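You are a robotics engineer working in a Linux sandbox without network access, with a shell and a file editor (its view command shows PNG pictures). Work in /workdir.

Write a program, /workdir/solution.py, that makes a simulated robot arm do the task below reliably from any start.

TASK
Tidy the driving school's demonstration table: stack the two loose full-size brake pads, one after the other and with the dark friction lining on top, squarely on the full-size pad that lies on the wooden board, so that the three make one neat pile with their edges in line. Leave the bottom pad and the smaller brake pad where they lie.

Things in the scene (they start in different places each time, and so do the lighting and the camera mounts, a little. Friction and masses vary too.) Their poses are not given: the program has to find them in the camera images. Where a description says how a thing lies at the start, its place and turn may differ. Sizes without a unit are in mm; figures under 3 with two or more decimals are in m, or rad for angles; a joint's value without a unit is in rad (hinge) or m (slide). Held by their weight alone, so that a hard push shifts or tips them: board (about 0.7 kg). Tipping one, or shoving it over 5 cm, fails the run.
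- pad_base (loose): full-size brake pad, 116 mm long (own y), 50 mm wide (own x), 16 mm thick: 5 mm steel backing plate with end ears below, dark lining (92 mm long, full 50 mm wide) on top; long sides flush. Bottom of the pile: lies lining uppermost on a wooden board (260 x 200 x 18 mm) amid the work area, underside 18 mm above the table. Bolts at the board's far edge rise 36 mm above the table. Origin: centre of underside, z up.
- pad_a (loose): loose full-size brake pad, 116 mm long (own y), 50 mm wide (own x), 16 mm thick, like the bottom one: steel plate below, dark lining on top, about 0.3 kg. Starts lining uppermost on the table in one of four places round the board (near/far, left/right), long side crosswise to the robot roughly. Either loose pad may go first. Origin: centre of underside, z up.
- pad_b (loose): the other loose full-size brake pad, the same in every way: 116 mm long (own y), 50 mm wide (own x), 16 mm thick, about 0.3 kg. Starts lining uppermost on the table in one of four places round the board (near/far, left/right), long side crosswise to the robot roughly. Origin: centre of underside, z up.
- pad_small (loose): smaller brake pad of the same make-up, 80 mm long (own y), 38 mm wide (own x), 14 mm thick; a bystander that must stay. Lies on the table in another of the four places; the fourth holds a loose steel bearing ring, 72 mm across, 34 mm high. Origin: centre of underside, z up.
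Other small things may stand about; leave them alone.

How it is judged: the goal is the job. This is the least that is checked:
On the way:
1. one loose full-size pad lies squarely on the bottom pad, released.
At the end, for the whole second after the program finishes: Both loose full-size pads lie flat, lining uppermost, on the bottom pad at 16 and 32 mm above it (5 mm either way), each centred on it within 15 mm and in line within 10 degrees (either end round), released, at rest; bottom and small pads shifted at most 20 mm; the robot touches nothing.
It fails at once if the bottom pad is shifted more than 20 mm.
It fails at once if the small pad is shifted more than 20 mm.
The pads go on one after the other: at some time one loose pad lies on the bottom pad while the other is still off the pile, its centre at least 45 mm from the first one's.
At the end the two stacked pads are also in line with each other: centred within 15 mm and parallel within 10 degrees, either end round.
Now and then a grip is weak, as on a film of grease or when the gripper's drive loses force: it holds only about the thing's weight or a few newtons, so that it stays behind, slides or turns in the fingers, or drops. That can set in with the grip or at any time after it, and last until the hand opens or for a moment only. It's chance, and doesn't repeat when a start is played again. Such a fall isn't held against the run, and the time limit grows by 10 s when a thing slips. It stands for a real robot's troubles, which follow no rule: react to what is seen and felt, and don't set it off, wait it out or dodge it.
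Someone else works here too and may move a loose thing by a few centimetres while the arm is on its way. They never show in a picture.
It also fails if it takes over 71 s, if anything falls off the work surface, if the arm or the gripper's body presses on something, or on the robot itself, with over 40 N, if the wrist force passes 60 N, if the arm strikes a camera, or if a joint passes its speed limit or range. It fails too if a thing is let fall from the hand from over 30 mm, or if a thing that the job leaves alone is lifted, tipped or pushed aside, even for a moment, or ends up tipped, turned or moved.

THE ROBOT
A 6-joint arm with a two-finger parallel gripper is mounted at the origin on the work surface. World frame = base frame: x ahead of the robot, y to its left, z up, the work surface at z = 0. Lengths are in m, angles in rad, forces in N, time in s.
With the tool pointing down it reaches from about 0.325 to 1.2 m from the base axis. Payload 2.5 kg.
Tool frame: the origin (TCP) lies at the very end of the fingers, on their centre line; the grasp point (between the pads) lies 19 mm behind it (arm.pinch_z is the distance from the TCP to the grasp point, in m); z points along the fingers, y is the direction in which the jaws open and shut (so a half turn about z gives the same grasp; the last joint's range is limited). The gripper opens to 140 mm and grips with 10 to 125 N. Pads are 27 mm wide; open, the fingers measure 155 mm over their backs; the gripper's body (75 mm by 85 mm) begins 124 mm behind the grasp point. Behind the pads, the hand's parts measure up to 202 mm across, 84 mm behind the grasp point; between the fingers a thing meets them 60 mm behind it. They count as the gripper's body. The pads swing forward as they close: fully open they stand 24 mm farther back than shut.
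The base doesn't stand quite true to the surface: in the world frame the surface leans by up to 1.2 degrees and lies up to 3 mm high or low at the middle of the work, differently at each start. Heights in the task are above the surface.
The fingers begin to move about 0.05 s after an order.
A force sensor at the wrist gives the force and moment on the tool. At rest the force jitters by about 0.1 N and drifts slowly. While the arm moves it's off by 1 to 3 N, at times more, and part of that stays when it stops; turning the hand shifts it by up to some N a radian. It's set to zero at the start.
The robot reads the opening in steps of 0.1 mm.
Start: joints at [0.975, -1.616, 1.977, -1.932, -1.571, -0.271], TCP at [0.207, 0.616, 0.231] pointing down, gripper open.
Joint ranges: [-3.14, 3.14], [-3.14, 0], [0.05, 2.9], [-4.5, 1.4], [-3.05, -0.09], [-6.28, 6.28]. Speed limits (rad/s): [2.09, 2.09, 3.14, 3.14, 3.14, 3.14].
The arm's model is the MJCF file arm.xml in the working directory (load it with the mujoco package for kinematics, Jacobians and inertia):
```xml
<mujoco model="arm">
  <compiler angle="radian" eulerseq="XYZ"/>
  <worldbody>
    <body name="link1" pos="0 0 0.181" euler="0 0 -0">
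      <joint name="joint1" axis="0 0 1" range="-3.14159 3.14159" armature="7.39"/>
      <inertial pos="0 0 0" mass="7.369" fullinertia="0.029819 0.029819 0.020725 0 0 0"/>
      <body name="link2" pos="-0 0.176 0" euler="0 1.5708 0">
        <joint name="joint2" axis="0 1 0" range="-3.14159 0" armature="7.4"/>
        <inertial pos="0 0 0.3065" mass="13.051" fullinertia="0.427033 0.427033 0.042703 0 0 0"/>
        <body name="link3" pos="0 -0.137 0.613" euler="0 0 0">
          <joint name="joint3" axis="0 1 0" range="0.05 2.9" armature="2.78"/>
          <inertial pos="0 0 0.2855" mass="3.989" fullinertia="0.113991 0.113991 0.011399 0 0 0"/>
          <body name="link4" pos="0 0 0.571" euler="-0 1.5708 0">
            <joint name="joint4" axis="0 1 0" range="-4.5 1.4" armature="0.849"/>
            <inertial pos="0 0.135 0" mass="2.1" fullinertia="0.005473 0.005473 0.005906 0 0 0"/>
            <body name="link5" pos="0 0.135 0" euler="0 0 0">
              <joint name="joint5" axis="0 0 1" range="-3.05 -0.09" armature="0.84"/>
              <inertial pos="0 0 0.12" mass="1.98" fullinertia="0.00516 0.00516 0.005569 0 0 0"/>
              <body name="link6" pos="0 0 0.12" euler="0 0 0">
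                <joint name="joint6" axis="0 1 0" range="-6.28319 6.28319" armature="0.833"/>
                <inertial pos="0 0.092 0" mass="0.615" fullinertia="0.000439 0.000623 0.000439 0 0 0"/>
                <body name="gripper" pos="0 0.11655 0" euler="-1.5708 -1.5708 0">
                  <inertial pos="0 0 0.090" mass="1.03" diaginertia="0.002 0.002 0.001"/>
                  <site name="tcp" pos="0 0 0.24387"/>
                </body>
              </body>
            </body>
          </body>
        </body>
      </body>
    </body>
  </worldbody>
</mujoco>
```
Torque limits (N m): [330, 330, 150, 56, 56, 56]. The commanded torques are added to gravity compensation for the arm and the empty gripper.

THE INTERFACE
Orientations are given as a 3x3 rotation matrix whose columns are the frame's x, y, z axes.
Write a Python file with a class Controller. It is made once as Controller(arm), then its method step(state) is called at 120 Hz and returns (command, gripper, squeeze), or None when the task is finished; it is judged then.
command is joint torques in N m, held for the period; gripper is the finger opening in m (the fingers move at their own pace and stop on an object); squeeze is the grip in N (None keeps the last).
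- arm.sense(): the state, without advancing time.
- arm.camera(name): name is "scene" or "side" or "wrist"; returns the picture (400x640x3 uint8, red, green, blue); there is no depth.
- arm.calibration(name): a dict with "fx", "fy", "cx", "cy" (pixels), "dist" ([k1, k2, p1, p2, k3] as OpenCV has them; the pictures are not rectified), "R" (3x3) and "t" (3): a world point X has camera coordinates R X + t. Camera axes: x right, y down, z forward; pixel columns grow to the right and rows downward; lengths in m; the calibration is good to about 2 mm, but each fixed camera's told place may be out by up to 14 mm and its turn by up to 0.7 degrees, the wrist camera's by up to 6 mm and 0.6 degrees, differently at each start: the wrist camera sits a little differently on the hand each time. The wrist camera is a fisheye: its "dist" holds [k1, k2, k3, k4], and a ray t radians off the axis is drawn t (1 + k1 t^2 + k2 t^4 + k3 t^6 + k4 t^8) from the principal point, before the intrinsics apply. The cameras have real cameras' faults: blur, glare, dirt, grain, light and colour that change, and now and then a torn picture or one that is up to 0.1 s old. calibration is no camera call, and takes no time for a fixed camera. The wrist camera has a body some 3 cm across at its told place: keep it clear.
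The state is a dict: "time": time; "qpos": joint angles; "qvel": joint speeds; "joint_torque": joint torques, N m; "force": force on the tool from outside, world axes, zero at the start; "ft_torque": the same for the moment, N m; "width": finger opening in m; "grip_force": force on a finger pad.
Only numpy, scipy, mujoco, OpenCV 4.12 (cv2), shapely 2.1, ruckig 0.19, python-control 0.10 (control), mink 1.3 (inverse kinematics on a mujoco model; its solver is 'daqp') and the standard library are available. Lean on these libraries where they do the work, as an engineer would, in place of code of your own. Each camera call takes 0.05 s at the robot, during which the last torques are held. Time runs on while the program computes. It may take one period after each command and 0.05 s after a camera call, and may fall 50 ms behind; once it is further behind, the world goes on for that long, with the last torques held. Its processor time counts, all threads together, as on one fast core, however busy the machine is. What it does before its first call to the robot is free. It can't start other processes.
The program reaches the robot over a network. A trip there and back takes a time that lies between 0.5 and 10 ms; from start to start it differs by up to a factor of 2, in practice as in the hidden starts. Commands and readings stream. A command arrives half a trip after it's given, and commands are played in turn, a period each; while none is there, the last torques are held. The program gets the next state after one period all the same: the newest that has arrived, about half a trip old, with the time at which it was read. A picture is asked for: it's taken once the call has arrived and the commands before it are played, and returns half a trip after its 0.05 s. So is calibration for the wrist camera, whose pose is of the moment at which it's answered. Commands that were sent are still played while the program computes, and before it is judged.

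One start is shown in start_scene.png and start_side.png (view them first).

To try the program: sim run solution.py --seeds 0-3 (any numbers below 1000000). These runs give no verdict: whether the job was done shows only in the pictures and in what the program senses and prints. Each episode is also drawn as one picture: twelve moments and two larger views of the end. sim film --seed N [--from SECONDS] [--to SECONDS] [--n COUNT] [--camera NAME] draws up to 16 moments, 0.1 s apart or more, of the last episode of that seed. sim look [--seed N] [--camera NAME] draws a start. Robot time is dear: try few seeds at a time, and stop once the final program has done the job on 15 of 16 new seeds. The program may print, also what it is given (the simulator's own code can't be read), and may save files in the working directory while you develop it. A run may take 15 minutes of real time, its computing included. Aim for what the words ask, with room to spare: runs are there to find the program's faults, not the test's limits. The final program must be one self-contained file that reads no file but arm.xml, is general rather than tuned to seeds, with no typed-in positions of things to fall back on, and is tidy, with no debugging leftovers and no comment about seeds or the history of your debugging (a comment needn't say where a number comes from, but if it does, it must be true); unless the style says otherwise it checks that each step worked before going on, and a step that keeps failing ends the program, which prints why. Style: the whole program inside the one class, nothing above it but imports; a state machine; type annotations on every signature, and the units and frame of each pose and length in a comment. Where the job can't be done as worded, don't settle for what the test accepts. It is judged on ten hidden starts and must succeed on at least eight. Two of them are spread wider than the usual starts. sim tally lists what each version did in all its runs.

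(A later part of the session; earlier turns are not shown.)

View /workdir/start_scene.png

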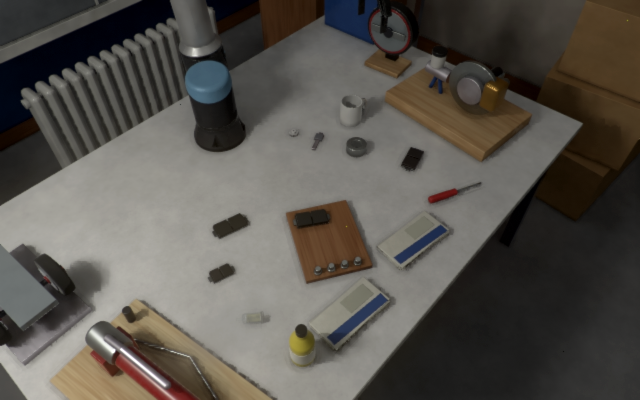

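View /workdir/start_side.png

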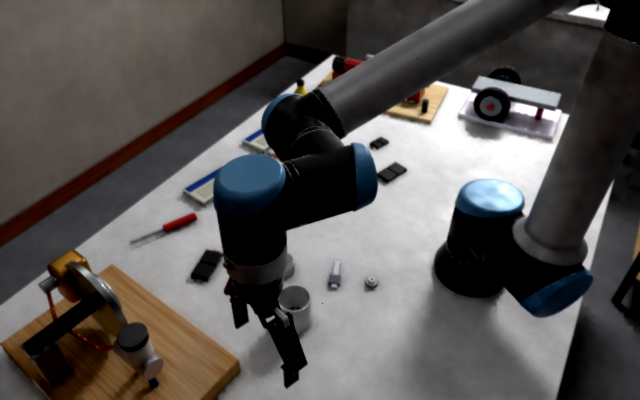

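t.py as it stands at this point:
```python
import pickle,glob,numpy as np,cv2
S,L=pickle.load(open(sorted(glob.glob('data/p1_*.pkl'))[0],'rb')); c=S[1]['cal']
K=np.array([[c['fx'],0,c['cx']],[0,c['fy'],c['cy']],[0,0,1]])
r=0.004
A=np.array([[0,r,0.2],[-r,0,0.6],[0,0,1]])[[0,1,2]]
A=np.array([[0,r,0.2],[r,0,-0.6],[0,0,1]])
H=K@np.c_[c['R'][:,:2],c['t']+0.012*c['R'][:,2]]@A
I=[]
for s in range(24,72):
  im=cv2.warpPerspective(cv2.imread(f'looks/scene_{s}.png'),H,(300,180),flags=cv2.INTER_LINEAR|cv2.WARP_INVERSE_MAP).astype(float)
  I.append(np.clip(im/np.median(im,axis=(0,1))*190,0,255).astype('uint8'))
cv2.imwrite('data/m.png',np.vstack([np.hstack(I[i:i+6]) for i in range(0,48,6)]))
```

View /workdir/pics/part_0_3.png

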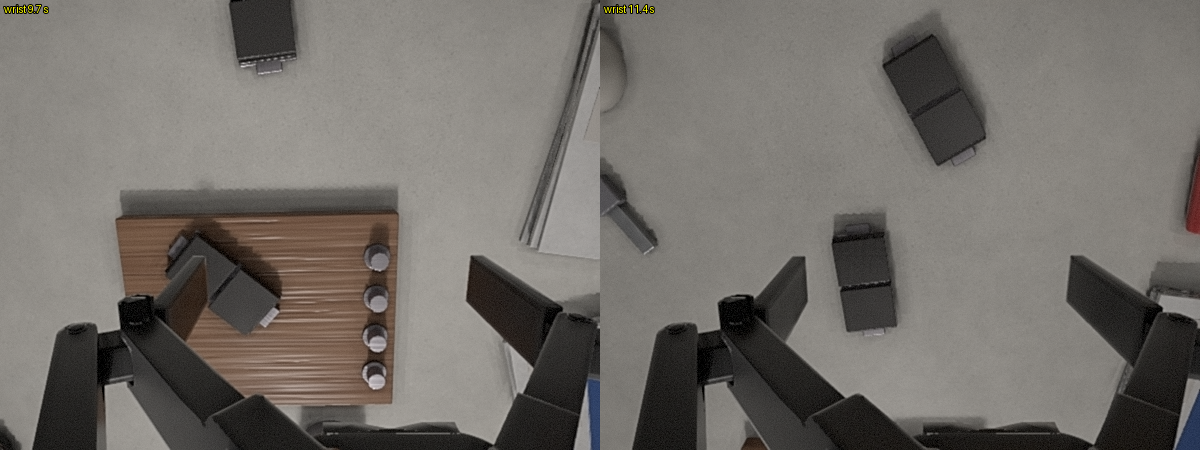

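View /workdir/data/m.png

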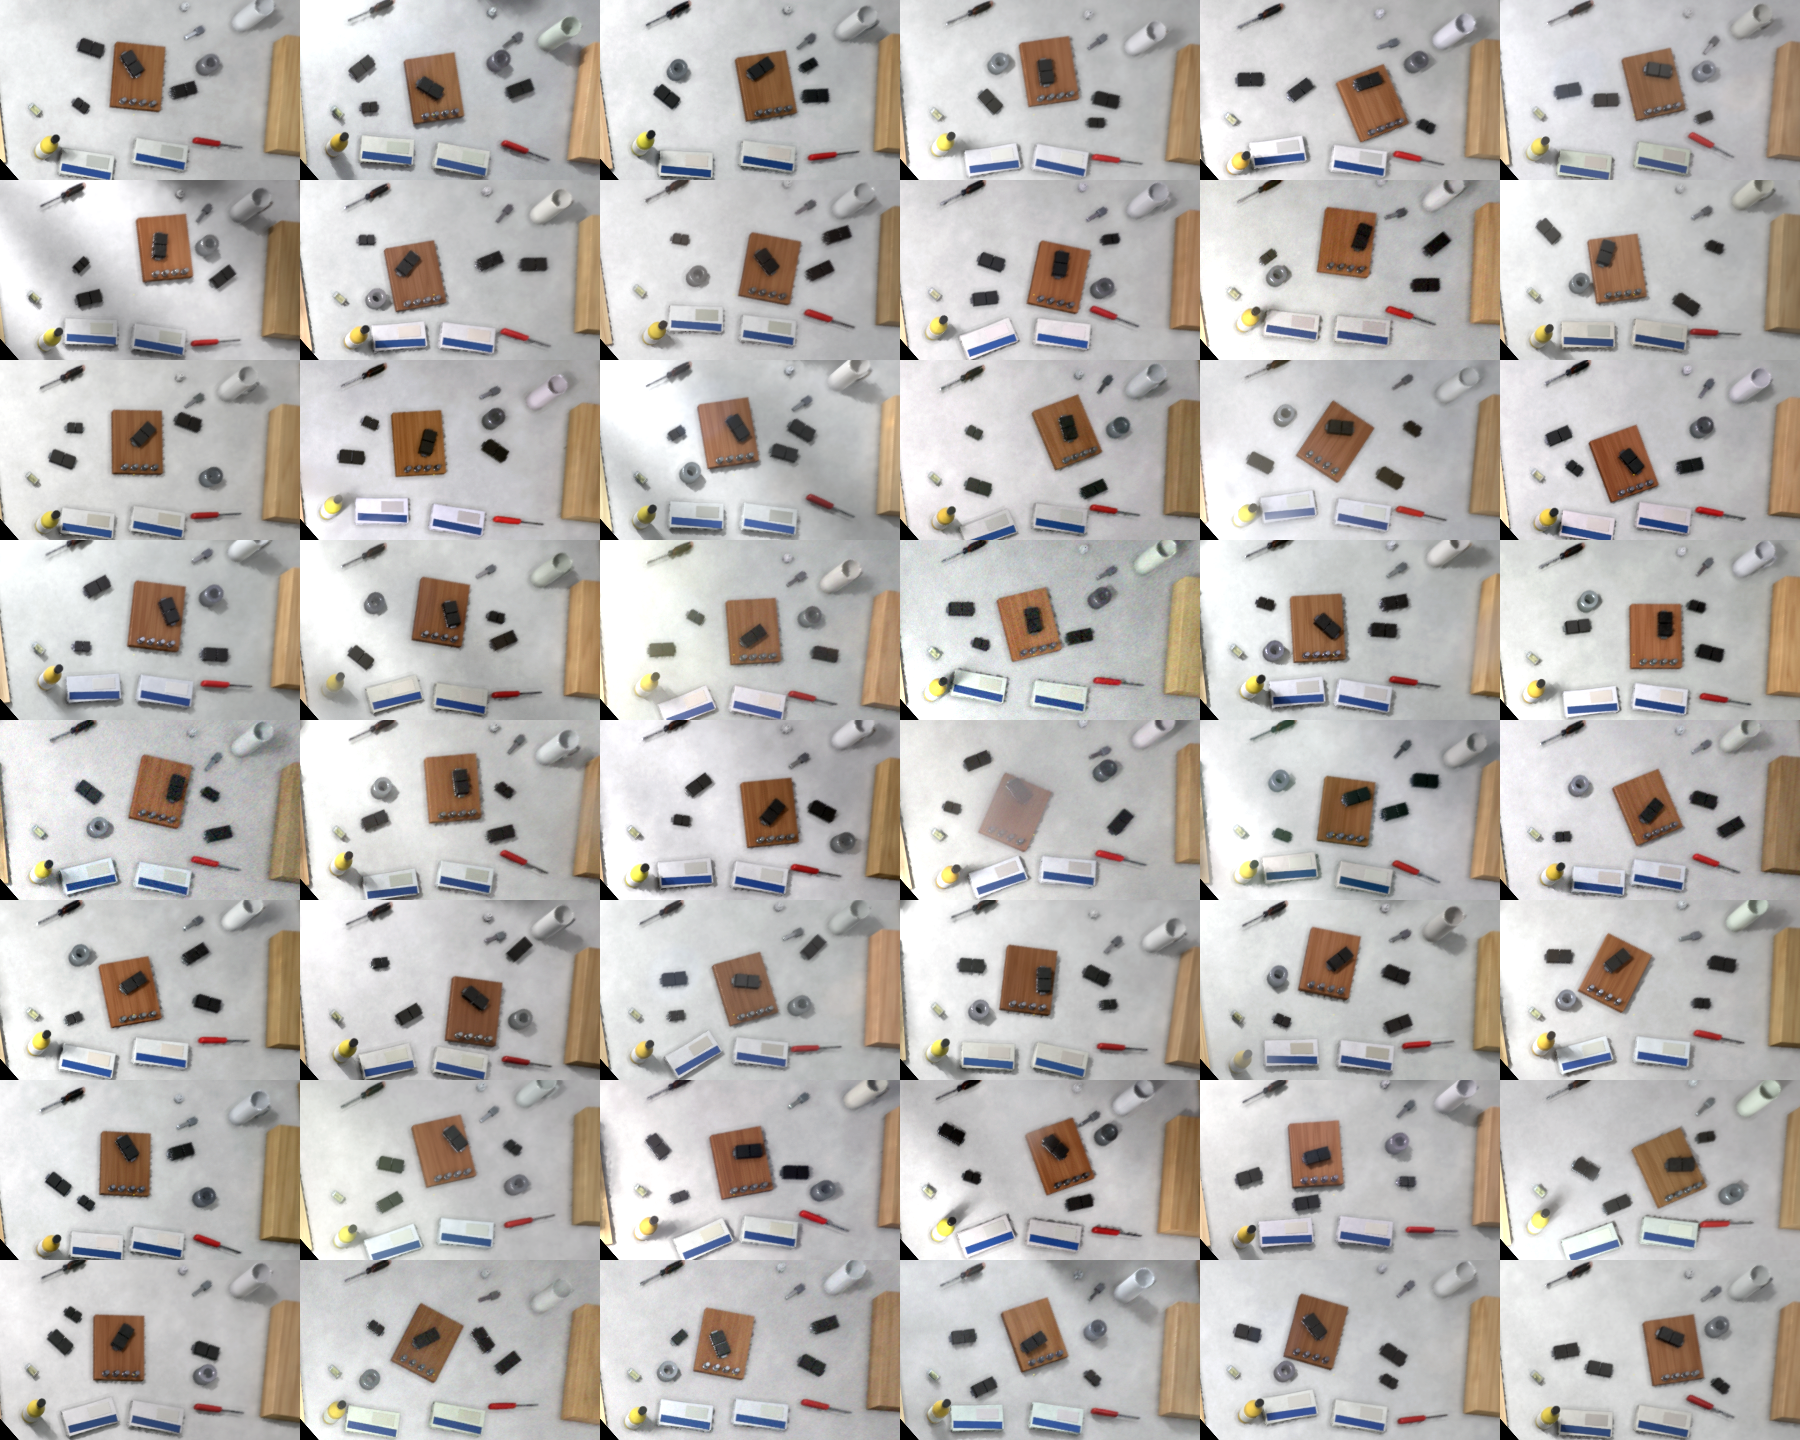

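```bash
cd /workdir; cat > solution.py <<'E'
"""Stack the two loose full-size brake pads on the one that lies on the board."""
from collections import deque
from typing import Any, Callable, Generator, NamedTuple, Optional, Sequence

import cv2
import mujoco
import numpy as np
import ruckig
from scipy import ndimage
from scipy.optimize import least_squares
from scipy.spatial.transform import Rotation
from shapely import affinity
from shapely.geometry import Point, Polygon, box


class Controller:
    """State machine that builds the pile, guided by the scene camera and by touch.

    survey -> calibrate -> approach -> grasp -> carry -> place -> verify -> choose -> ... -> done
    A pad that is missed, lost or set down badly is found again by search or verify.

    Each state is a generator that yields once per control period and returns the name of the
    next state. The scene camera is the only one used: the wrist camera is black in some light
    and the side camera is dazzled. Its mounting error is measured from the robot's own
    fingertips, and the table's lean by touching it.

    Units are m, rad, s and N; px are pixels of the scene camera as (column, row).
    pose:   (x, y, yaw) in the world frame; yaw is that of a pad's long side or of the tool's x.
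    height: m above the table's surface.
    """

    class Pad(NamedTuple):
        pose: np.ndarray  # (x, y, yaw), world frame
        height: float  # of its underside, m above the table

    class Grip(NamedTuple):
        along: float  # m from the pad's centre along its long side
        turn: float  # rad from the pad's yaw to the tool's
        width: float  # m between the fingers when they hold the pad
        tips: float  # m from the pad's underside up to the fingertips

    # Things, m.
    LINING_LENGTH = 0.092
    PLATE_LENGTH = 0.098  # without the ears
    PAD_WIDTH = 0.050
    PAD_THICKNESS = 0.016
    BOARD_AREA = 0.260 * 0.200  # m^2
    BOARD_HEIGHT = 0.018
    BYSTANDER_RADIUS = 0.036
    FINGER_WIDTH = 0.027  # along the tool's x
    FINGER_THICKNESS = 0.0075  # along the tool's y

    # Regions, world frame: (x min, y min, x max, y max), m.
    SEARCH_ZONE = (0.28, -0.56, 0.88, 0.56)
    TOUCH_ZONE = (0.37, -0.36, 0.72, 0.36)
    PARK = (0.38, 0.40, np.pi / 2)  # pose at which the hand hides nothing from the camera

    # TCP heights, m above the table.
    HIGH = 0.24
    VIEW_HEIGHT = 0.13
    SIGHTING_HEIGHT = 0.07
    CARRY_HEIGHT = 0.068

    # Grips in order of preference: across the middle, across nearer an end, end to end.
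    GRIPS = (Grip(0.0, 0.0, PAD_WIDTH, 0.003),
             Grip(0.024, 0.0, PAD_WIDTH, 0.003),
             Grip(-0.024, 0.0, PAD_WIDTH, 0.003),
             Grip(0.0, np.pi / 2, LINING_LENGTH, 0.008))
    JAW_ROOM = 0.008  # m between each open finger and the pad
    SQUEEZE = 50.0  # N
    CONTACT_FORCE = 6.0  # N

    # Motion: (speed m/s, acceleration m/s^2).
    FREE = (0.5, 1.5)
    LOADED = (0.35, 1.0)
    FEELING = (0.025, 0.3)
    PERIOD = 1 / 120  # s
    KP, KD, KI = 400.0, 32.0, 2000.0  # 1/s^2, 1/s, 1/s^3

    NEAT_OFFSET = 0.006  # m; a pad farther off the pile's centre is set down again
    NEAT_TURN = np.radians(4.0)
    MAX_SETBACKS = 6  # per pad

    def __init__(self, arm: Any) -> None:
        cv2.setNumThreads(1)
        self.arm = arm
        self.model = mujoco.MjModel.from_xml_path("arm.xml")
        self.model.opt.gravity[:] = 0.0  # the robot compensates gravity itself
        self.data = mujoco.MjData(self.model)
        self.planner = ruckig.Ruckig(6)

        self.sensed: dict[str, Any] = {}
        self.tcp = np.zeros(3)  # m, world frame
        self.elapsed = 0.0  # s of trajectory time since the previous step
        # Rows: value, rate and acceleration of the TCP's reference
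        # (x, y, z, yaw, table slope along x, table slope along y), world frame.
        self.reference = np.zeros((3, 6))
        self.integral = np.zeros(6)  # N m
        self.lift_force: deque[float] = deque(maxlen=24)  # latest world z forces, N
        self.opening = 0.0  # m

        self.told = arm.calibration("scene")
        self.intrinsics = np.array([[self.told["fx"], 0.0, self.told["cx"]],
                                    [0.0, self.told["fy"], self.told["cy"]], [0.0, 0.0, 1.0]])
        self.mount = np.zeros(6)  # correction to the told pose: rotation vector, shift; camera frame
        self.sightings: list[tuple[np.ndarray, np.ndarray]] = []  # (world point m, px)
        self.touches: list[np.ndarray] = []  # points of the table, m, world frame
        self.table = np.zeros(3)  # its surface is z = table . (x, y, 1), world frame

        self.first_picture = np.zeros((0, 0, 3), np.float32)
        self.board = Polygon()  # m, world frame
        self.bystanders: list[Polygon] = []  # m, world frame
        self.pile: list[Controller.Pad] = []  # from the bottom up
        self.loose: list[Controller.Pad] = []
        self.target = self.Pad(np.zeros(3), 0.0)
        self.grip = self.GRIPS[0]
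        self.setbacks = 0
        self.machine = self._run()

    def step(self, state: dict[str, Any]) -> Optional[tuple[np.ndarray, float, float]]:
        self._read(state)
        try:
            next(self.machine)
        except StopIteration:
            return None
        return self._torque(), self.opening, self.SQUEEZE

    # ------------------------------------------------------------------ states

    def _run(self) -> Generator[None, None, None]:
        states = {"survey": self._survey, "calibrate": self._calibrate, "choose": self._choose,
                  "approach": self._approach, "grasp": self._grasp, "carry": self._carry,
                  "place": self._place, "verify": self._verify, "search": self._search}
        state = "survey"
        while state not in ("done", "failed"):
            state = yield from states[state]()
        yield from self._rise(self.VIEW_HEIGHT)

    def _fail(self, why: str) -> str:
        print(f"{self.sensed['time']:.1f} s: giving up: {why}")
        return "failed"

    def _setback(self, why: str, state: str) -> str:
        """Go on with `state` after a step that did not work, unless too many have not."""
        self.setbacks += 1
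        if self.setbacks > self.MAX_SETBACKS:
            return self._fail(f"too many setbacks with one pad, the last: {why}")
        print(f"{self.sensed['time']:.1f} s: {why}")
        return state

    def _survey(self) -> Generator[None, None, str]:
        """Photograph the table while the arm is still out of the way."""
        self.first_picture = yield from self._photograph(5)
        if not self._find_board(self.first_picture):
            return self._setback("the board is not to be seen", "survey")
        return "calibrate"

    def _calibrate(self) -> Generator[None, None, str]:
        """At three bare spots, sight the shut fingers and then touch the table with them."""
        bare_spots = self._bare_spots(self.first_picture)  # px
        travel_height = self.HIGH * 0.75
        while len(self.touches) < 3:
            if not len(bare_spots):
                return self._fail("too few bare spots at which to measure the table")
            spot = bare_spots[self._next_spot(bare_spots)]
            bare_spots = bare_spots[np.linalg.norm(bare_spots - spot, axis=1) > 15]
            xy = self._unproject(spot, 0.0)[0]
            away = self._away(xy)
            yaw = np.arctan2(away[1], away[0]) + np.pi / 2  # broad side to the camera
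            yield from self._move((*xy, yaw), travel_height)
            yield from self._move((*xy, yaw), self.SIGHTING_HEIGHT)
            travel_height = self.SIGHTING_HEIGHT
            picture = yield from self._photograph()
            touched = False
            if self._sight_fingers(picture):
                yield from self._move((*self._unproject(spot, 0.0)[0], yaw), 0.02)
                touched = yield from self._feel_down(-0.025)
            if touched and abs(self.tcp[2]) < 0.015:
                self._fit_table(self.tcp)
            elif self._setback("could not measure the table here", "calibrate") == "failed":
                return "failed"
            yield from self._rise(self.SIGHTING_HEIGHT)
        self.setbacks = 0
        return self._take_stock(self.first_picture)

    def _search(self) -> Generator[None, None, str]:
        """Move the arm out of the picture and find the pads afresh."""
        yield from self._rise(self.VIEW_HEIGHT)
        yield from self._move(self.PARK, self.HIGH)
        picture = yield from self._photograph()
        return self._take_stock(picture)

    def _choose(self) -> Generator[None, None, str]:
        """Take the loose pad nearest to the pile next."""
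        yield
        if len(self.pile) == 3:
            print(f"{self.sensed['time']:.1f} s: the pile is complete")
            return "done"
        if not self.loose:
            return self._setback("a loose pad is unaccounted for", "search")
        self.loose.sort(key=lambda pad: self._misfit(pad, self.pile[0])[0])
        self.target = self.loose.pop(0)
        return "approach"

    def _approach(self) -> Generator[None, None, str]:
        """Stop beside the target and look again, as it may have been moved."""
        self.opening = self.PAD_WIDTH + 2 * self.JAW_ROOM
        yield from self._move_to_view(self.target)
        light = self._lightness((yield from self._photograph()))
        pad = self._find_pad(light, self.target, 0.06, self._hidden(self.pile + self.loose))
        if pad is None:
            return self._setback("the pad is no longer where it was", "search")
        moved, _ = self._misfit(pad, self.target)
        self.target = self._settle(pad)
        if moved > 0.010:
            return self._setback(f"the pad has moved by {moved * 1e3:.0f} mm", "approach")
        return "grasp"

    def _grasp(self) -> Generator[None, None, str]:
        """Lower the open fingers round the target and shut them."""
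        self.grip = self._pick_grip(self.target)
        self.opening = self.grip.width + 2 * self.JAW_ROOM
        pose, height = self._hand_for(self.target)
        yield from self._move(pose, max(height + 0.05, self.CARRY_HEIGHT), self.FREE)
        yield from self._move(pose, height + 0.02)
        if (yield from self._feel_down(height)):
            if self._height() > height + 0.006:
                yield from self._rise(self.CARRY_HEIGHT)
                return self._setback("the fingers came down on something", "approach")
            yield from self._rise(self._height() + 0.004)
        yield from self._set_jaws(self.grip.width - 0.03)
        if not self._holding():
            found = self.sensed["width"]
            yield from self._let_go()
            return self._setback(f"the fingers shut on {found * 1e3:.0f} mm", "approach")
        return "carry"

    def _carry(self) -> Generator[None, None, str]:
        """Bring the pad over the pile, low, so that it cannot fall far."""
        pose, height = self._hand_for(self._seat())
        height = max(height + 0.022, self.CARRY_HEIGHT)
        here = self.reference[0, [0, 1, 3]]
        for goal in (here, pose):
            if (yield from self._move(goal, height, self.LOADED, lambda: not self._holding())):
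                return self._setback("the pad slipped out of the fingers", "search")
        return "place"

    def _place(self) -> Generator[None, None, str]:
        """Lower the pad until the pile bears it, and let go."""
        pose, height = self._hand_for(self._seat())
        yield from self._move(pose, height + 0.014, self.LOADED)
        landed = yield from self._feel_down(height - 0.005, lambda: not self._holding())
        if not self._holding():
            yield from self._rise(self.CARRY_HEIGHT + self.PAD_THICKNESS)
            return self._setback("the pad slipped out over the pile", "verify")
        if not landed:
            landed = yield from self._feel_down(height - 0.04, lambda: not self._holding())
            yield from self._let_go()
            return self._setback("the pile was not under the pad", "search")
        yield from self._let_go()
        return "verify"

    def _verify(self) -> Generator[None, None, str]:
        """Check that the pad lies squarely on the pile."""
        seat = self._seat()
        yield from self._move_to_view(seat)
        light = self._lightness((yield from self._photograph()))
        pad = self._find_pad(light, seat, 0.04, self._hidden(self.pile))
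        if pad is None:
            return self._setback("the pad is not on the pile", "search")
        self.target = self._settle(pad)
        if not self._is_neat(self.target):
            offset, turn = self._misfit(pad, seat)
            return self._setback(
                f"the pad lies {offset * 1e3:.0f} mm and {np.degrees(turn):.0f} deg off", "approach")
        self.pile.append(self.target)
        self.setbacks = 0
        return "choose"

    # ------------------------------------------------------------------ what lies where

    def _take_stock(self, picture: np.ndarray) -> str:
        """Find board, pile and loose pads in a picture that the arm is not in; return a state."""
        if not self._find_board(picture):
            return self._setback("the board is not to be seen", "search")
        light = self._lightness(picture)
        pads, self.bystanders = self._find_all(light)
        if not self.pile:
            on_board = [pad for pad in pads if pad.height == self.BOARD_HEIGHT]
            if len(on_board) != 1:
                return self._setback(f"{len(on_board)} pads are seen on the board", "search")
            self.pile = on_board
            pads = [pad for pad in pads if pad is not on_board[0]]
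        if len(self.pile) + len(pads) < 3:
            return self._setback(f"only {len(pads)} loose pads are seen", "search")
        self.loose = pads[:3 - len(self.pile)]
        for index, pad in enumerate(self.loose):
            if self._is_neat(pad):
                self.pile.append(self.loose.pop(index))
                break
        return "choose"

    def _seat(self) -> Pad:
        """Where the next pad belongs."""
        return self.Pad(self.pile[0].pose, self.pile[-1].height + self.PAD_THICKNESS)

    def _is_neat(self, pad: Pad) -> bool:
        offset, turn = self._misfit(pad, self._seat())
        return pad.height == self._seat().height and offset < self.NEAT_OFFSET and turn < self.NEAT_TURN

    def _misfit(self, pad: Pad, other: Pad) -> tuple[float, float]:
        """Level distance (m) and turn (rad, either end round) between two pads."""
        difference = pad.pose - other.pose
        return float(np.hypot(*difference[:2])), abs(self._fold(difference[2]))

    @staticmethod
    def _fold(angle: float) -> float:
        """The angle (rad) less whole half turns."""
        return (angle + np.pi / 2) % np.pi - np.pi / 2

    @staticmethod
    def _placed(shape: Polygon, pose: np.ndarray) -> Polygon:
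        """A shape given in the frame `pose`, in the world frame (m)."""
        turned = affinity.rotate(shape, pose[2], origin=(0, 0), use_radians=True)
        return affinity.translate(turned, pose[0], pose[1])

    def _footprint(self, pad: Pad) -> Polygon:
        half_length, half_width = self.PLATE_LENGTH / 2, self.PAD_WIDTH / 2
        return self._placed(box(-half_length, -half_width, half_length, half_width), pad.pose)

    def _settle(self, pad: Pad) -> Pad:
        """Slide a seen pad along the line of sight to the height at which something bears it."""
        middle = self.PAD_THICKNESS / 2
        pixel = self._project(self._point(pad.pose[:2], pad.height + middle))

        def at(height: float) -> Controller.Pad:
            return self.Pad(np.r_[self._unproject(pixel, height + middle)[0], pad.pose[2]], height)

        supports = [(self.board, self.BOARD_HEIGHT, 0.0)]  # (outline, top, bottom)
        if self.pile:
            supports.insert(0, (self._footprint(self.pile[-1]), self._seat().height, self.BOARD_HEIGHT))
        for outline, top, bottom in supports:
            if outline.contains(Point(at(top).pose[:2])):
                return at(top)
            if outline.buffer(-0.008).intersects(self._footprint(at(bottom))):
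                return at((top + bottom) / 2)  # leaning on its edge
        return at(0.0)

    def _pick_grip(self, pad: Pad) -> Grip:
        """The first grip that leaves the open fingers clear of other things, else the clearest."""
        obstacles = self.bystanders + [self._footprint(other) for other in self.pile + self.loose
                                       if other.height + self.PAD_THICKNESS > pad.height + 0.002]
        if pad.height < self.BOARD_HEIGHT:
            obstacles.append(self.board)

        def overlap(grip: Controller.Grip) -> float:  # m^2
            pose = self._grip_pose(pad, grip)
            inner = grip.width / 2
            outer = inner + self.JAW_ROOM + self.FINGER_THICKNESS + 0.002
            half = self.FINGER_WIDTH / 2 + 0.002
            fingers = [self._placed(box(-half, side * inner, half, side * outer), pose) for side in (-1, 1)]
            return sum(finger.intersection(thing).area for finger in fingers for thing in obstacles)

        return min(self.GRIPS, key=overlap)

    @staticmethod
    def _grip_pose(pad: Pad, grip: Grip) -> np.ndarray:
        """The tool's pose (world frame) when it holds `pad` by `grip`."""
        yaw = pad.pose[2]
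        return pad.pose + (grip.along * np.cos(yaw), grip.along * np.sin(yaw), grip.turn)

    def _hand_for(self, pad: Pad) -> tuple[np.ndarray, float]:
        """The TCP's pose and height with the present grip on `pad`, turning the hand least."""
        turn = self._fold(pad.pose[2] + self.grip.turn - self.reference[0, 3])
        yaw = self.reference[0, 3] + turn - self.grip.turn
        pose = self._grip_pose(self.Pad(np.r_[pad.pose[:2], yaw], pad.height), self.grip)
        swing = 0.024 * (self.grip.width / 0.140) ** 2.3  # m that parted fingers stand behind the TCP
        return pose, pad.height + self.grip.tips - swing

    # ------------------------------------------------------------------ motion

    def _read(self, state: dict[str, Any]) -> None:
        first = not self.sensed
        if not first:
            self.elapsed = min(state["time"] - self.sensed["time"], 2 * self.PERIOD)
        self.sensed = state
        self.lift_force.append(state["force"][2])
        self.data.qpos[:] = state["qpos"]
        self.data.qvel[:] = state["qvel"]
        mujoco.mj_forward(self.model, self.data)
        self.tcp = self.data.site_xpos[0].copy()
        if first:
            axes = self.data.site_xmat[0].reshape(3, 3)
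            self.reference[0, :4] = *self.tcp, np.arctan2(axes[1, 0], axes[0, 0])

    def _torque(self) -> np.ndarray:
        """Joint torques (N m) that make the TCP follow the reference, square to the table."""
        value, rate, acceleration = self.reference
        jacobian, jacobian_rate, inertia = np.zeros((3, 6, 6))
        mujoco.mj_jacSite(self.model, self.data, jacobian[:3], jacobian[3:], 0)
        mujoco.mj_jacDot(self.model, self.data, jacobian_rate[:3], jacobian_rate[3:],
                         self.tcp, self.model.site_bodyid[0])
        mujoco.mj_fullM(self.model, self.data, inertia)
        wanted = Rotation.from_euler("XYZX", [0, 0, 0, 0]) if False else None
        wanted = (Rotation.from_rotvec([value[5], -value[4], 0.0])
                  * Rotation.from_euler("xz", [np.pi, value[3]]))
        turn = (wanted * Rotation.from_matrix(self.data.site_xmat[0].reshape(3, 3)).inv()).as_rotvec()
        inverse = np.linalg.inv(jacobian)
        error = inverse @ np.r_[value[:3] - self.tcp, turn]
        speed = inverse @ np.r_[rate[:3], rate[5], -rate[4], rate[3]]
        feedforward = inverse @ (np.r_[acceleration[:3], 0.0, 0.0, acceleration[3]] - jacobian_rate @ speed)
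        self.integral += inertia @ error * self.KI * self.PERIOD
        feedback = self.KP * error + self.KD * (speed - self.sensed["qvel"])
        return inertia @ (feedforward + feedback) + self.data.qfrc_bias + self.integral

    def _height(self) -> float:
        """The TCP's height above the table, m."""
        return float(self.tcp[2] - self._point(self.tcp[:2], 0.0)[2])

    def _holding(self) -> bool:
        return abs(self.sensed["width"] - self.grip.width) < 0.005

    def _wait(self, seconds: float) -> Generator[None, None, None]:
        for _ in range(round(seconds / self.PERIOD)):
            yield

    def _move(self, pose: Sequence[float], height: float, pace: tuple[float, float] = FREE,
              stop: Optional[Callable[[], bool]] = None) -> Generator[None, None, bool]:
        """Take the TCP straight to `pose` and `height`; return True if `stop` cut the move short.

        The pose may be reached either end round. A move cut short leaves the reference moving:
        the next one takes over from it smoothly.
        """
        speed, acceleration = pace
        yaw = self.reference[0, 3] + self._fold(pose[2] - self.reference[0, 3])
        request, path = ruckig.InputParameter(6), ruckig.Trajectory(6)
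        request.current_position, request.current_velocity, request.current_acceleration = self.reference.tolist()
        request.target_position = [*self._point(pose[:2], height), yaw, *self.table[:2]]
        request.max_velocity = [speed] * 3 + [1.8, 0.2, 0.2]
        request.max_acceleration = [acceleration] * 3 + [5.0, 1.0, 1.0]
        request.max_jerk = [8 * acceleration] * 3 + [30.0, 10.0, 10.0]
        request.synchronization = ruckig.Synchronization.Phase
        self.planner.calculate(request, path)
        clock = 0.0
        while clock < path.duration:
            clock = min(clock + self.elapsed, path.duration)
            self.reference = np.array(path.at_time(clock))
            yield
            if stop is not None and stop():
                return True
        self.reference[1:] = 0.0
        return False

    def _rise(self, height: float) -> Generator[None, None, None]:
        """Go straight up to `height` (m above the table) if the TCP is below it."""
        yield from self._move(self.reference[0, [0, 1, 3]], max(height, self._height()))

    def _move_to_view(self, pad: Pad) -> Generator[None, None, None]:
        """Hover where the camera sees `pad` in front of the hand."""
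        if self._height() < self.CARRY_HEIGHT - 0.01:
            yield from self._rise(self.CARRY_HEIGHT)
        xy = pad.pose[:2] + 0.04 * self._away(pad.pose[:2])
        yield from self._move((*xy, pad.pose[2]), self.VIEW_HEIGHT + pad.height)

    def _feel_down(self, height: float,
                   abandon: Optional[Callable[[], bool]] = None) -> Generator[None, None, bool]:
        """Sink slowly, at most to `height` (m above the table); return True on meeting something."""
        yield from self._wait(0.15)
        rest = np.mean(list(self.lift_force)[-8:])

        def contact() -> bool:
            return self.lift_force[-1] - rest > self.CONTACT_FORCE

        yield from self._move(self.reference[0, [0, 1, 3]], height, self.FEELING,
                              lambda: contact() or (abandon is not None and abandon()))
        self.reference[0, 2] = self.tcp[2] if contact() else self.reference[0, 2]
        self.reference[1:] = 0.0
        return bool(contact())

    def _set_jaws(self, opening: float) -> Generator[None, None, None]:
        """Order an opening (m) and wait until the fingers stand still."""
        self.opening = opening
        widths: deque[float] = deque(maxlen=12)
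        yield from self._wait(0.1)
        for _ in range(round(1.5 / self.PERIOD)):
            widths.append(self.sensed["width"])
            if len(widths) == widths.maxlen and np.ptp(widths) < 0.0004:
                return
            yield

    def _let_go(self) -> Generator[None, None, None]:
        """Open the fingers and draw them clear upward."""
        yield from self._set_jaws(max(self.grip.width, self.sensed["width"]) + 2 * self.JAW_ROOM)
        yield from self._rise(self._height() + 0.04)

    # ------------------------------------------------------------------ camera and table geometry

    def _point(self, xy: Sequence[float], height: float) -> np.ndarray:
        """The world point (m) at `height` above the table at `xy`."""
        return np.array([xy[0], xy[1], self.table @ (xy[0], xy[1], 1.0) + height])

    def _extrinsics(self, mount: np.ndarray) -> tuple[np.ndarray, np.ndarray]:
        """R and t (m), world to camera frame, with the correction `mount`."""
        turn = cv2.Rodrigues(mount[:3])[0]
        return turn @ self.told["R"], turn @ self.told["t"] + mount[3:]

    def _project(self, points: np.ndarray, mount: Optional[np.ndarray] = None) -> np.ndarray:
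        """World points (m) as px."""
        rotation, shift = self._extrinsics(self.mount if mount is None else mount)
        pixels, _ = cv2.projectPoints(np.reshape(points, (-1, 1, 3)), cv2.Rodrigues(rotation)[0], shift,
                                      self.intrinsics, self.told["dist"])
        return pixels.reshape(-1, 2)

    def _unproject(self, pixels: np.ndarray, height: float) -> np.ndarray:
        """World (x, y), m, of the points at `height` above the table that are seen at `pixels`."""
        rotation, shift = self._extrinsics(self.mount)
        flat = cv2.undistortPoints(np.reshape(pixels, (-1, 1, 2)).astype(float), self.intrinsics,
                                   self.told["dist"]).reshape(-1, 2)
        rays, eye = np.c_[flat, np.ones(len(flat))] @ rotation, -rotation.T @ shift
        normal = np.r_[-self.table[:2], 1.0]
        reach = (self.table[2] + height - normal @ eye) / (rays @ normal)
        return (eye + reach[:, None] * rays)[:, :2]

    def _away(self, xy: np.ndarray) -> np.ndarray:
        """Level unit vector at `xy` that points away from the camera, world frame."""
        direction = xy + (self.told["R"].T @ self.told["t"])[:2]
        return direction / np.linalg.norm(direction)

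    def _fit_table(self, touch: np.ndarray) -> None:
        """Add a touched world point (m) and refit the surface, level where touches do not tell."""
        self.touches.append(touch)
        points = np.array(self.touches)
        rows = np.vstack([np.c_[points[:, :2], np.ones(len(points))], 0.02 * np.eye(3)[:2]])
        self.table = np.linalg.lstsq(rows, np.r_[points[:, 2], 0.0, 0.0], rcond=None)[0]

    def _fit_mount(self, point: np.ndarray, pixel: np.ndarray) -> None:
        """Add a world point (m) seen at `pixel` and refit the camera's mounting error."""
        self.sightings.append((point, pixel))
        points, pixels = map(np.array, zip(*self.sightings))
        spread = np.r_[[np.radians(0.4)] * 3, [0.008] * 3]  # expected error: rad, m

        def residuals(scaled: np.ndarray) -> np.ndarray:
            return np.r_[(self._project(points, scaled * spread) - pixels).ravel() / 0.25, scaled]

        self.mount = least_squares(residuals, np.zeros(6), method="lm").x * spread

    # ------------------------------------------------------------------ vision

    def _photograph(self, frames: int = 3) -> Generator[None, None, np.ndarray]:
        """A picture in which the table is white (1, 1, 1): a median, so a torn frame drops out."""
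        yield from self._wait(0.15)  # a frame can be 0.1 s old
        zone = self._zone_mask(self.TOUCH_ZONE)[::4, ::4]
        pictures = []
        for _ in range(frames):
            picture = self.arm.camera("scene").astype(np.float32)
            pictures.append(picture / np.maximum(np.median(picture[::4, ::4][zone], axis=0), 1.0))
            yield from self._wait(0.03)
        stack = np.array(pictures)
        return np.sort(stack, axis=0)[frames // 2]

    @staticmethod
    def _lightness(picture: np.ndarray) -> np.ndarray:
        """A grey picture in which the brown board is about as light as the table and pads are dark."""
        red, green, blue = cv2.split(cv2.GaussianBlur(picture, (0, 0), 0.6))
        return np.maximum(np.maximum(red, green), blue) + 0.5 * np.maximum(red - blue, 0.0)

    @staticmethod
    def _fill(pixels: np.ndarray, shape: tuple[int, ...] = (400, 640)) -> np.ndarray:
        """Mask of the convex hull of `pixels`."""
        mask = np.zeros(shape, np.uint8)
        cv2.fillConvexPoly(mask, cv2.convexHull(np.round(pixels * 16).astype(np.int32)), 1, shift=4)
        return mask > 0

    def _zone_mask(self, zone: tuple[float, ...]) -> np.ndarray:
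        """Mask of the pixels that show a region (m, world frame) of the table."""
        return self._fill(self._project(np.array([self._point(xy, 0.0) for xy in box(*zone).exterior.coords])))

    def _solid(self, pose: Sequence[float], layers: Sequence[tuple[float, float, float]]) -> np.ndarray:
        """World corners (m) of a solid at `pose` made of level rectangles (length, width, height)."""
        cos, sin = np.cos(pose[2]), np.sin(pose[2])
        local = np.array([(a * length / 2, b * width / 2, height) for length, width, height in layers
                          for a, b in ((1, 1), (-1, 1), (-1, -1), (1, -1))])
        xy = local[:, :2] @ np.array([[cos, sin], [-sin, cos]]) + pose[:2]
        return np.c_[xy, xy @ self.table[:2] + self.table[2] + local[:, 2]]

    def _pad_pixels(self, pose: Sequence[float], height: float) -> np.ndarray:
        """The corners, px, of a pad at `pose` with its underside at `height`."""
        return self._project(self._solid(pose, [(self.PLATE_LENGTH, self.PAD_WIDTH, height),
                                                (self.LINING_LENGTH, self.PAD_WIDTH, height + self.PAD_THICKNESS)]))

    def _hidden(self, pads: Sequence[Pad]) -> np.ndarray:
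        """Mask of the pixels taken up by the hand and by `pads`."""
        width, height = self.sensed["width"], self._height()
        hand = self._solid(np.r_[self.tcp[:2], self.reference[0, 3]],
                           [(0.032, width + 0.02, height), (0.05, width + 0.13, height + 0.10),
                            (0.12, 0.14, height + 0.35)])
        mask = self._fill(self._project(hand))
        for pad in pads:
            mask |= self._fill(self._pad_pixels(pad.pose, pad.height))
        return mask

    def _find_board(self, picture: np.ndarray) -> bool:
        """Set the board's outline from the brown patch that is nearest to it in size."""
        smooth = cv2.GaussianBlur(picture, (0, 0), 1.0)
        brown = (smooth[..., 0] - smooth[..., 2] > 0.12) & self._zone_mask(self.SEARCH_ZONE)
        brown = cv2.morphologyEx(brown.astype(np.uint8), cv2.MORPH_OPEN, np.ones((5, 5), np.uint8))
        contours, _ = cv2.findContours(brown, cv2.RETR_EXTERNAL, cv2.CHAIN_APPROX_SIMPLE)
        outlines = [Polygon(self._unproject(contour, self.BOARD_HEIGHT * 0.75)).minimum_rotated_rectangle
                    for contour in contours if cv2.contourArea(contour) > 500]
        outlines = [outline for outline in outlines if 0.7 < outline.area / self.BOARD_AREA < 1.5]
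        if outlines:
            self.board = min(outlines, key=lambda outline: outline.distance(box(*self.TOUCH_ZONE).centroid))
        return bool(outlines)

    def _bare_spots(self, picture: np.ndarray) -> np.ndarray:
        """Places (px) with bare table round them and behind fingers that hover over them."""
        smooth = cv2.GaussianBlur(picture, (0, 0), 1.2)
        grey = smooth.mean(axis=2)
        surround = cv2.medianBlur(np.clip(grey * 128, 0, 255).astype(np.uint8), 41) / 128
        bare = (np.abs(grey - surround) < 0.1) & (np.abs(smooth[..., 0] - smooth[..., 2]) < 0.12)
        cell = 0.005  # m
        x_min, y_min, x_max, y_max = box(*self.TOUCH_ZONE).buffer(0.16).bounds
        xs, ys = np.meshgrid(np.arange(x_min, x_max, cell), np.arange(y_min, y_max, cell), indexing="ij")
        pixels = self._project(np.c_[xs.ravel(), ys.ravel(), np.zeros(xs.size)])
        bare_map = ndimage.map_coordinates(bare.astype(np.uint8), pixels.T[::-1], order=0).reshape(xs.shape)
        room_map = ndimage.distance_transform_edt(bare_map) * cell

        def room(xy: np.ndarray) -> np.ndarray:  # m to the nearest thing
            return ndimage.map_coordinates(room_map, ((xy - (x_min, y_min)) / cell).T, order=1)

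        zone = self.TOUCH_ZONE
        spots = np.mgrid[zone[0]:zone[2]:0.015, zone[1]:zone[3]:0.015].reshape(2, -1).T
        behind = self._unproject(self._project(np.c_[spots, np.full(len(spots), self.SIGHTING_HEIGHT + 0.015)]), 0.0)
        usable = spots[(room(spots) > 0.045) & (room(behind) > 0.025)]
        return self._project(np.c_[usable, np.zeros(len(usable))]) if len(usable) else usable

    def _next_spot(self, spots: np.ndarray) -> int:
        """Index of the spot (px) to touch next: a corner of the widest triangle, nearest the hand."""
        xy = self._unproject(spots, 0.0)
        done = [touch[:2] for touch in self.touches]
        if len(done) == 2:
            return int(np.argmax([Polygon([*done, point]).area for point in xy]))
        rim = cv2.convexHull(xy.astype(np.float32), returnPoints=False).ravel()
        widest = max(combinations_with_replacement(rim, 3 - len(done)),
                     key=lambda corners: Polygon([*done, *xy[list(corners)]]).area)
        return int(min(widest, key=lambda index: np.linalg.norm(xy[index] - self.tcp[:2])))

    def _sight_fingers(self, picture: np.ndarray) -> bool:
        """Find the shut fingers, which darken the first picture, and correct the camera by them."""
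        light = self._lightness(picture) / np.maximum(self._lightness(self.first_picture), 0.3)
        pose, height = np.r_[self.tcp[:2], self.reference[0, 3]], self._height()
        section = (self.FINGER_WIDTH, 2 * self.FINGER_THICKNESS + self.sensed["width"])
        corners = self._project(self._solid(pose, [(*section, height), (*section, height + 0.06)]))
        upper = self._project(self._solid(pose, [(0.1, 0.001, height + 0.045), (0.1, 0.001, height + 0.2)]))
        shift = self._match(light, [corners], 5 if len(self.sightings) > 1 else 18, np.zeros(light.shape, bool), upper)[1]
        shift, support = self._fit_outline(light, lambda by: corners + by, shift, np.ones(2), self._fill(upper + shift))
        if support < 0.7:
            return False
        self._fit_mount(self.tcp, self._project(self.tcp)[0] + shift)
        return True

    def _find_all(self, light: np.ndarray) -> tuple[list[Pad], list[Polygon]]:
        """The full-size pads that are not in the pile, and the outlines of other dark things."""
        hidden = self._hidden(self.pile)
        surround = cv2.morphologyEx(cv2.blur(light, (3, 3)), cv2.MORPH_CLOSE, np.ones((35, 35), np.uint8))
        dark = cv2.GaussianBlur((1 - light / np.maximum(surround, 0.1)) * ~hidden, (0, 0), 4.5)
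        peaks = (dark == cv2.dilate(dark, np.ones((13, 13), np.uint8))) & (dark > 0.17)
        rows, columns = np.nonzero(peaks & self._zone_mask(self.SEARCH_ZONE))
        pads, others = [], []
        for index in np.argsort(-dark[rows, columns])[:16]:
            if hidden[rows[index], columns[index]]:
                continue
            xy = self._unproject(np.array([columns[index], rows[index]]), self.PAD_THICKNESS / 2)[0]
            pad = self._find_pad(light, self._settle(self.Pad(np.r_[xy, 0.0], 0.0)), 0.04, hidden)
            if pad is None:
                others.append(Point(xy))
            else:
                pads.append(self._settle(pad))
                hidden |= self._fill(self._pad_pixels(pad.pose, pad.height))
        return pads, [point.buffer(self.BYSTANDER_RADIUS) for point in others
                      if all(self._footprint(pad).distance(point) > 0.015 for pad in pads + self.pile)]

    def _find_pad(self, light: np.ndarray, guess: Pad, radius: float, hidden: np.ndarray) -> Optional[Pad]:
        """The full-size pad at any yaw within `radius` (m) of `guess`, or None."""
        yaws = guess.pose[2] + np.radians(np.arange(-90, 90, 7.5))
        middle = guess.height + self.PAD_THICKNESS / 2
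        centre = self._project(self._point(guess.pose[:2], middle))[0]
        shapes = [self._pad_pixels((*guess.pose[:2], yaw), guess.height) for yaw in yaws]
        scale = np.linalg.norm(shapes[0][0] - shapes[0][1]) + np.linalg.norm(shapes[12][0] - shapes[12][1])
        index, shift, fill = self._match(light, shapes, round(radius * scale / (2 * self.PLATE_LENGTH)), hidden)
        start = np.r_[self._unproject(centre + shift, middle)[0], yaws[index]]
        pose, support = self._fit_outline(light, lambda at: self._pad_pixels(at, guess.height), start,
                                          np.array([0.003, 0.003, 0.1]), hidden)
        self.last = (fill, support)
        return self.Pad(pose, guess.height) if fill > 0.75 and support > 0.6 else None

    def _match(self, light: np.ndarray, shapes: list[np.ndarray], radius: int, hidden: np.ndarray,
               blind: Optional[np.ndarray] = None) -> tuple[int, np.ndarray, float]:
        """Find the convex shape (px) and its shift (px, up to `radius`) that best cover a dark patch.

        `hidden` masks pixels of the picture; `blind` (px) is a region that moves with the shape
        and is not scored. Also returns the share of the shape's visible pixels that are dark.
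        """
        corners = np.vstack(shapes)
        origin = np.floor(corners.min(axis=0)).astype(int) - 4
        size = np.ceil(corners.max(axis=0)).astype(int) + 5 - origin
        window_size = tuple((size + 2 * radius).tolist())
        window_centre = tuple((origin + (size - 1) / 2).tolist())
        window = cv2.getRectSubPix(light, window_size, window_centre)
        visible = cv2.getRectSubPix(hidden.astype(np.uint8), window_size, window_centre) == 0
        if visible.sum() < 200:
            return 0, np.zeros(2), 0.0
        near = window[size[1] // 4:-size[1] // 4, size[0] // 4:-size[0] // 4]
        black, white = np.percentile(near, 4), np.percentile(window[visible], 65)
        darkness = np.clip((white + black - 2 * window) / max(white - black, 0.15) * 1.5, -1, 1) * visible
        darkness = darkness.astype(np.float32)
        scored = True if blind is None else ~self._fill(blind - origin, size[::-1])
        best = (-np.inf,)
        for index, shape in enumerate(shapes):
            inside = self._fill(shape - origin, size[::-1])
            rim = (cv2.dilate(inside.astype(np.uint8), np.ones((5, 5), np.uint8)) > 0) & ~inside
            template = ((inside - 0.5 * rim) * scored).astype(np.float32)
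            _, score, _, at = cv2.minMaxLoc(cv2.matchTemplate(darkness, template, cv2.TM_CCORR))
            if score > best[0]:
                best = (score, index, at, inside & scored)
        _, index, (column, row), inside = best
        covered = darkness[row:row + size[1], column:column + size[0]][inside]
        seen = np.count_nonzero(covered)
        fill = np.sum(covered > 0) / seen if seen > 0.12 * covered.size else 0.0
        return index, np.array([column, row], float) - radius, float(fill)

    @staticmethod
    def _fit_outline(light: np.ndarray, corners_at: Callable[[np.ndarray], np.ndarray], start: np.ndarray,
                     unit: np.ndarray, hidden: np.ndarray) -> tuple[np.ndarray, float]:
        """Fit the outline of a dark convex solid to the picture's edges, to a fraction of a pixel.

        `corners_at` maps parameters to its corners (px); `unit` is a change of each that moves
        them by about a pixel. Returns the parameters and the share of the visible outline that
        lies on an edge.
        """
        offsets = np.arange(-3.0, 3.01, 0.25)  # px along the outward normal
        unseen = cv2.dilate(hidden.astype(np.uint8), np.ones((3, 3), np.uint8))
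        values, support = np.array(start, float), 0.0
        for _ in range(3):
            corners = corners_at(values)
            hull = cv2.convexHull(corners.astype(np.float32), returnPoints=False).ravel()
            blend, normals = [], []
            for a, b in zip(hull, np.roll(hull, -1)):
                side = corners[b] - corners[a]
                length = np.linalg.norm(side)
                for share in np.arange(1.5, length - 1.4) / max(length, 1.0):
                    blend.append((1 - share) * np.eye(len(corners))[a] + share * np.eye(len(corners))[b])
                    normals.append((side[1] / length, -side[0] / length))
            blend, normals = np.array(blend), np.array(normals)
            points = blend @ corners
            shown = ndimage.map_coordinates(unseen, (points + normals).T[::-1], order=0, cval=1) == 0
            if shown.sum() < 12:
                return values, 0.0
            blend, normals, points = blend[shown], normals[shown], points[shown]

            def sample(at: np.ndarray) -> np.ndarray:
                probes = points[:, None] + at[None, :, None] * normals[:, None]
                return ndimage.map_coordinates(light, (probes[..., 1], probes[..., 0]), order=1)

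            slope = sample(offsets + 0.75) - sample(offsets - 0.75)
            peak = np.argmax(slope * np.exp(-(offsets / 4) ** 2), axis=1)
            strength = slope[np.arange(len(peak)), peak]
            crest = np.maximum(slope - 0.6 * strength[:, None], 1e-9) * (np.abs(offsets - offsets[peak, None]) < 1.6)
            gaps = crest @ offsets / crest.sum(axis=1)
            weight = np.clip(strength / max(np.percentile(strength, 75), 0.06), 0.0, 1.0)
            motion = np.stack([np.sum(blend @ (corners_at(values + step) - corners) * normals, axis=1)
                               for step in np.diag(unit)] + [np.ones(len(gaps))], axis=1)
            # The last unknown is how far blur and shadow push all edges outward.
            stiffness = np.diag([0.1] * len(unit) + [1.5])
            system = np.vstack([weight[:, None] * motion, stiffness])
            wanted = np.r_[weight * gaps, np.zeros(len(stiffness))]
            change = least_squares(lambda x: system @ x - wanted, np.zeros(len(stiffness)),
                                   jac=lambda x: system.copy(), loss="cauchy", f_scale=0.4, xtol=1e-3).x
            values = values + change[:-1] * unit
            support = float(np.mean((np.abs(motion[:, :-1] @ change[:-1] - gaps) < 1.0) & (weight > 0.35)))
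        return values, support
E
sed -i '/from_euler("XYZX"/d; s/^from collections import deque/from collections import deque\nfrom itertools import combinations_with_replacement/' solution.py
cat > offline.py <<'E'
import pickle,glob,numpy as np,cv2,sys,time
from solution import Controller
S,L=pickle.load(open(sorted(glob.glob('data/p1_*.pkl'))[0],'rb')); cal=S[1]['cal']
class Arm:
    def calibration(s,n): return cal
    def camera(s,n): return s.im
def drive(g):
    try:
        while True: next(g)
    except StopIteration as e: return e.value
def make(seed):
    a=Arm(); a.im=cv2.imread(f'looks/scene_{seed}.png')[:,:,::-1]
    c=Controller(a); c._read(L[0]); return c,drive(c._photograph())
if __name__=='__main__':
  tiles=[]
  for seed in range(80):
    c,pic=make(seed); rec=[]; f=c._find_pad
    def spy(*a):
        r=f(*a); rec.append((r is not None,*c.last,a[1].pose[:2])); return r
    c._find_pad=spy
    t=time.process_time(); st=c._take_stock(pic); t=time.process_time()-t
    t2=time.process_time(); sp=c._bare_spots(pic); t2=time.process_time()-t2; spots=[]
    if len(sp):
      for k in range(3):
        p=sp[c._next_spot(sp)]; spots.append(p); c.touches.append(np.r_[c._unproject(p,0)[0],0])
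    from shapely.geometry import Polygon
    print(seed,st,f'{t:.2f} {t2:.2f} board {c.board.area/c.BOARD_AREA:.2f} tri {Polygon([x[:2] for x in c.touches]).area:.3f}','OK',[f'{r[1]:.2f}/{r[2]:.2f}' for r in rec if r[0]],'NO',[f'{r[1]:.2f}/{r[2]:.2f}' for r in rec if not r[0]][:7],[c.GRIPS.index(c._pick_grip(p)) for p in [c.loose.pop(0) for _ in range(0)]])
    im=cv2.resize(np.clip(pic[70:330,180:480,::-1]*190,0,255).astype('uint8'),None,fx=1.5,fy=1.5)
    T=lambda p:np.round(((p-(180,70)+.5)*1.5-.5)*16).astype(np.int32)
    for p in c.pile+c.loose: cv2.polylines(im,[cv2.convexHull(T(c._pad_pixels(p.pose,p.height)))],True,(0,255,0) if p.height else (0,255,255),1,cv2.LINE_AA,4)
    for b in [c.board]+c.bystanders:
        if not b.is_empty: cv2.polylines(im,[T(c._project(np.array([c._point(xy,0.015) for xy in b.exterior.coords])))],True,(255,0,0),1,cv2.LINE_AA,4)
    for p in spots: cv2.circle(im,tuple(T(p)),48,(0,0,255),-1,cv2.LINE_AA,4)
    cv2.putText(im,str(seed),(5,20),0,.7,(0,0,255),2); tiles.append(im)
  for k in range(4): cv2.imwrite(f'data/o{k}.png',np.vstack([np.hstack(tiles[i:i+4]) for i in range(20*k,20*k+20,4)]))
E
python offline.py
```

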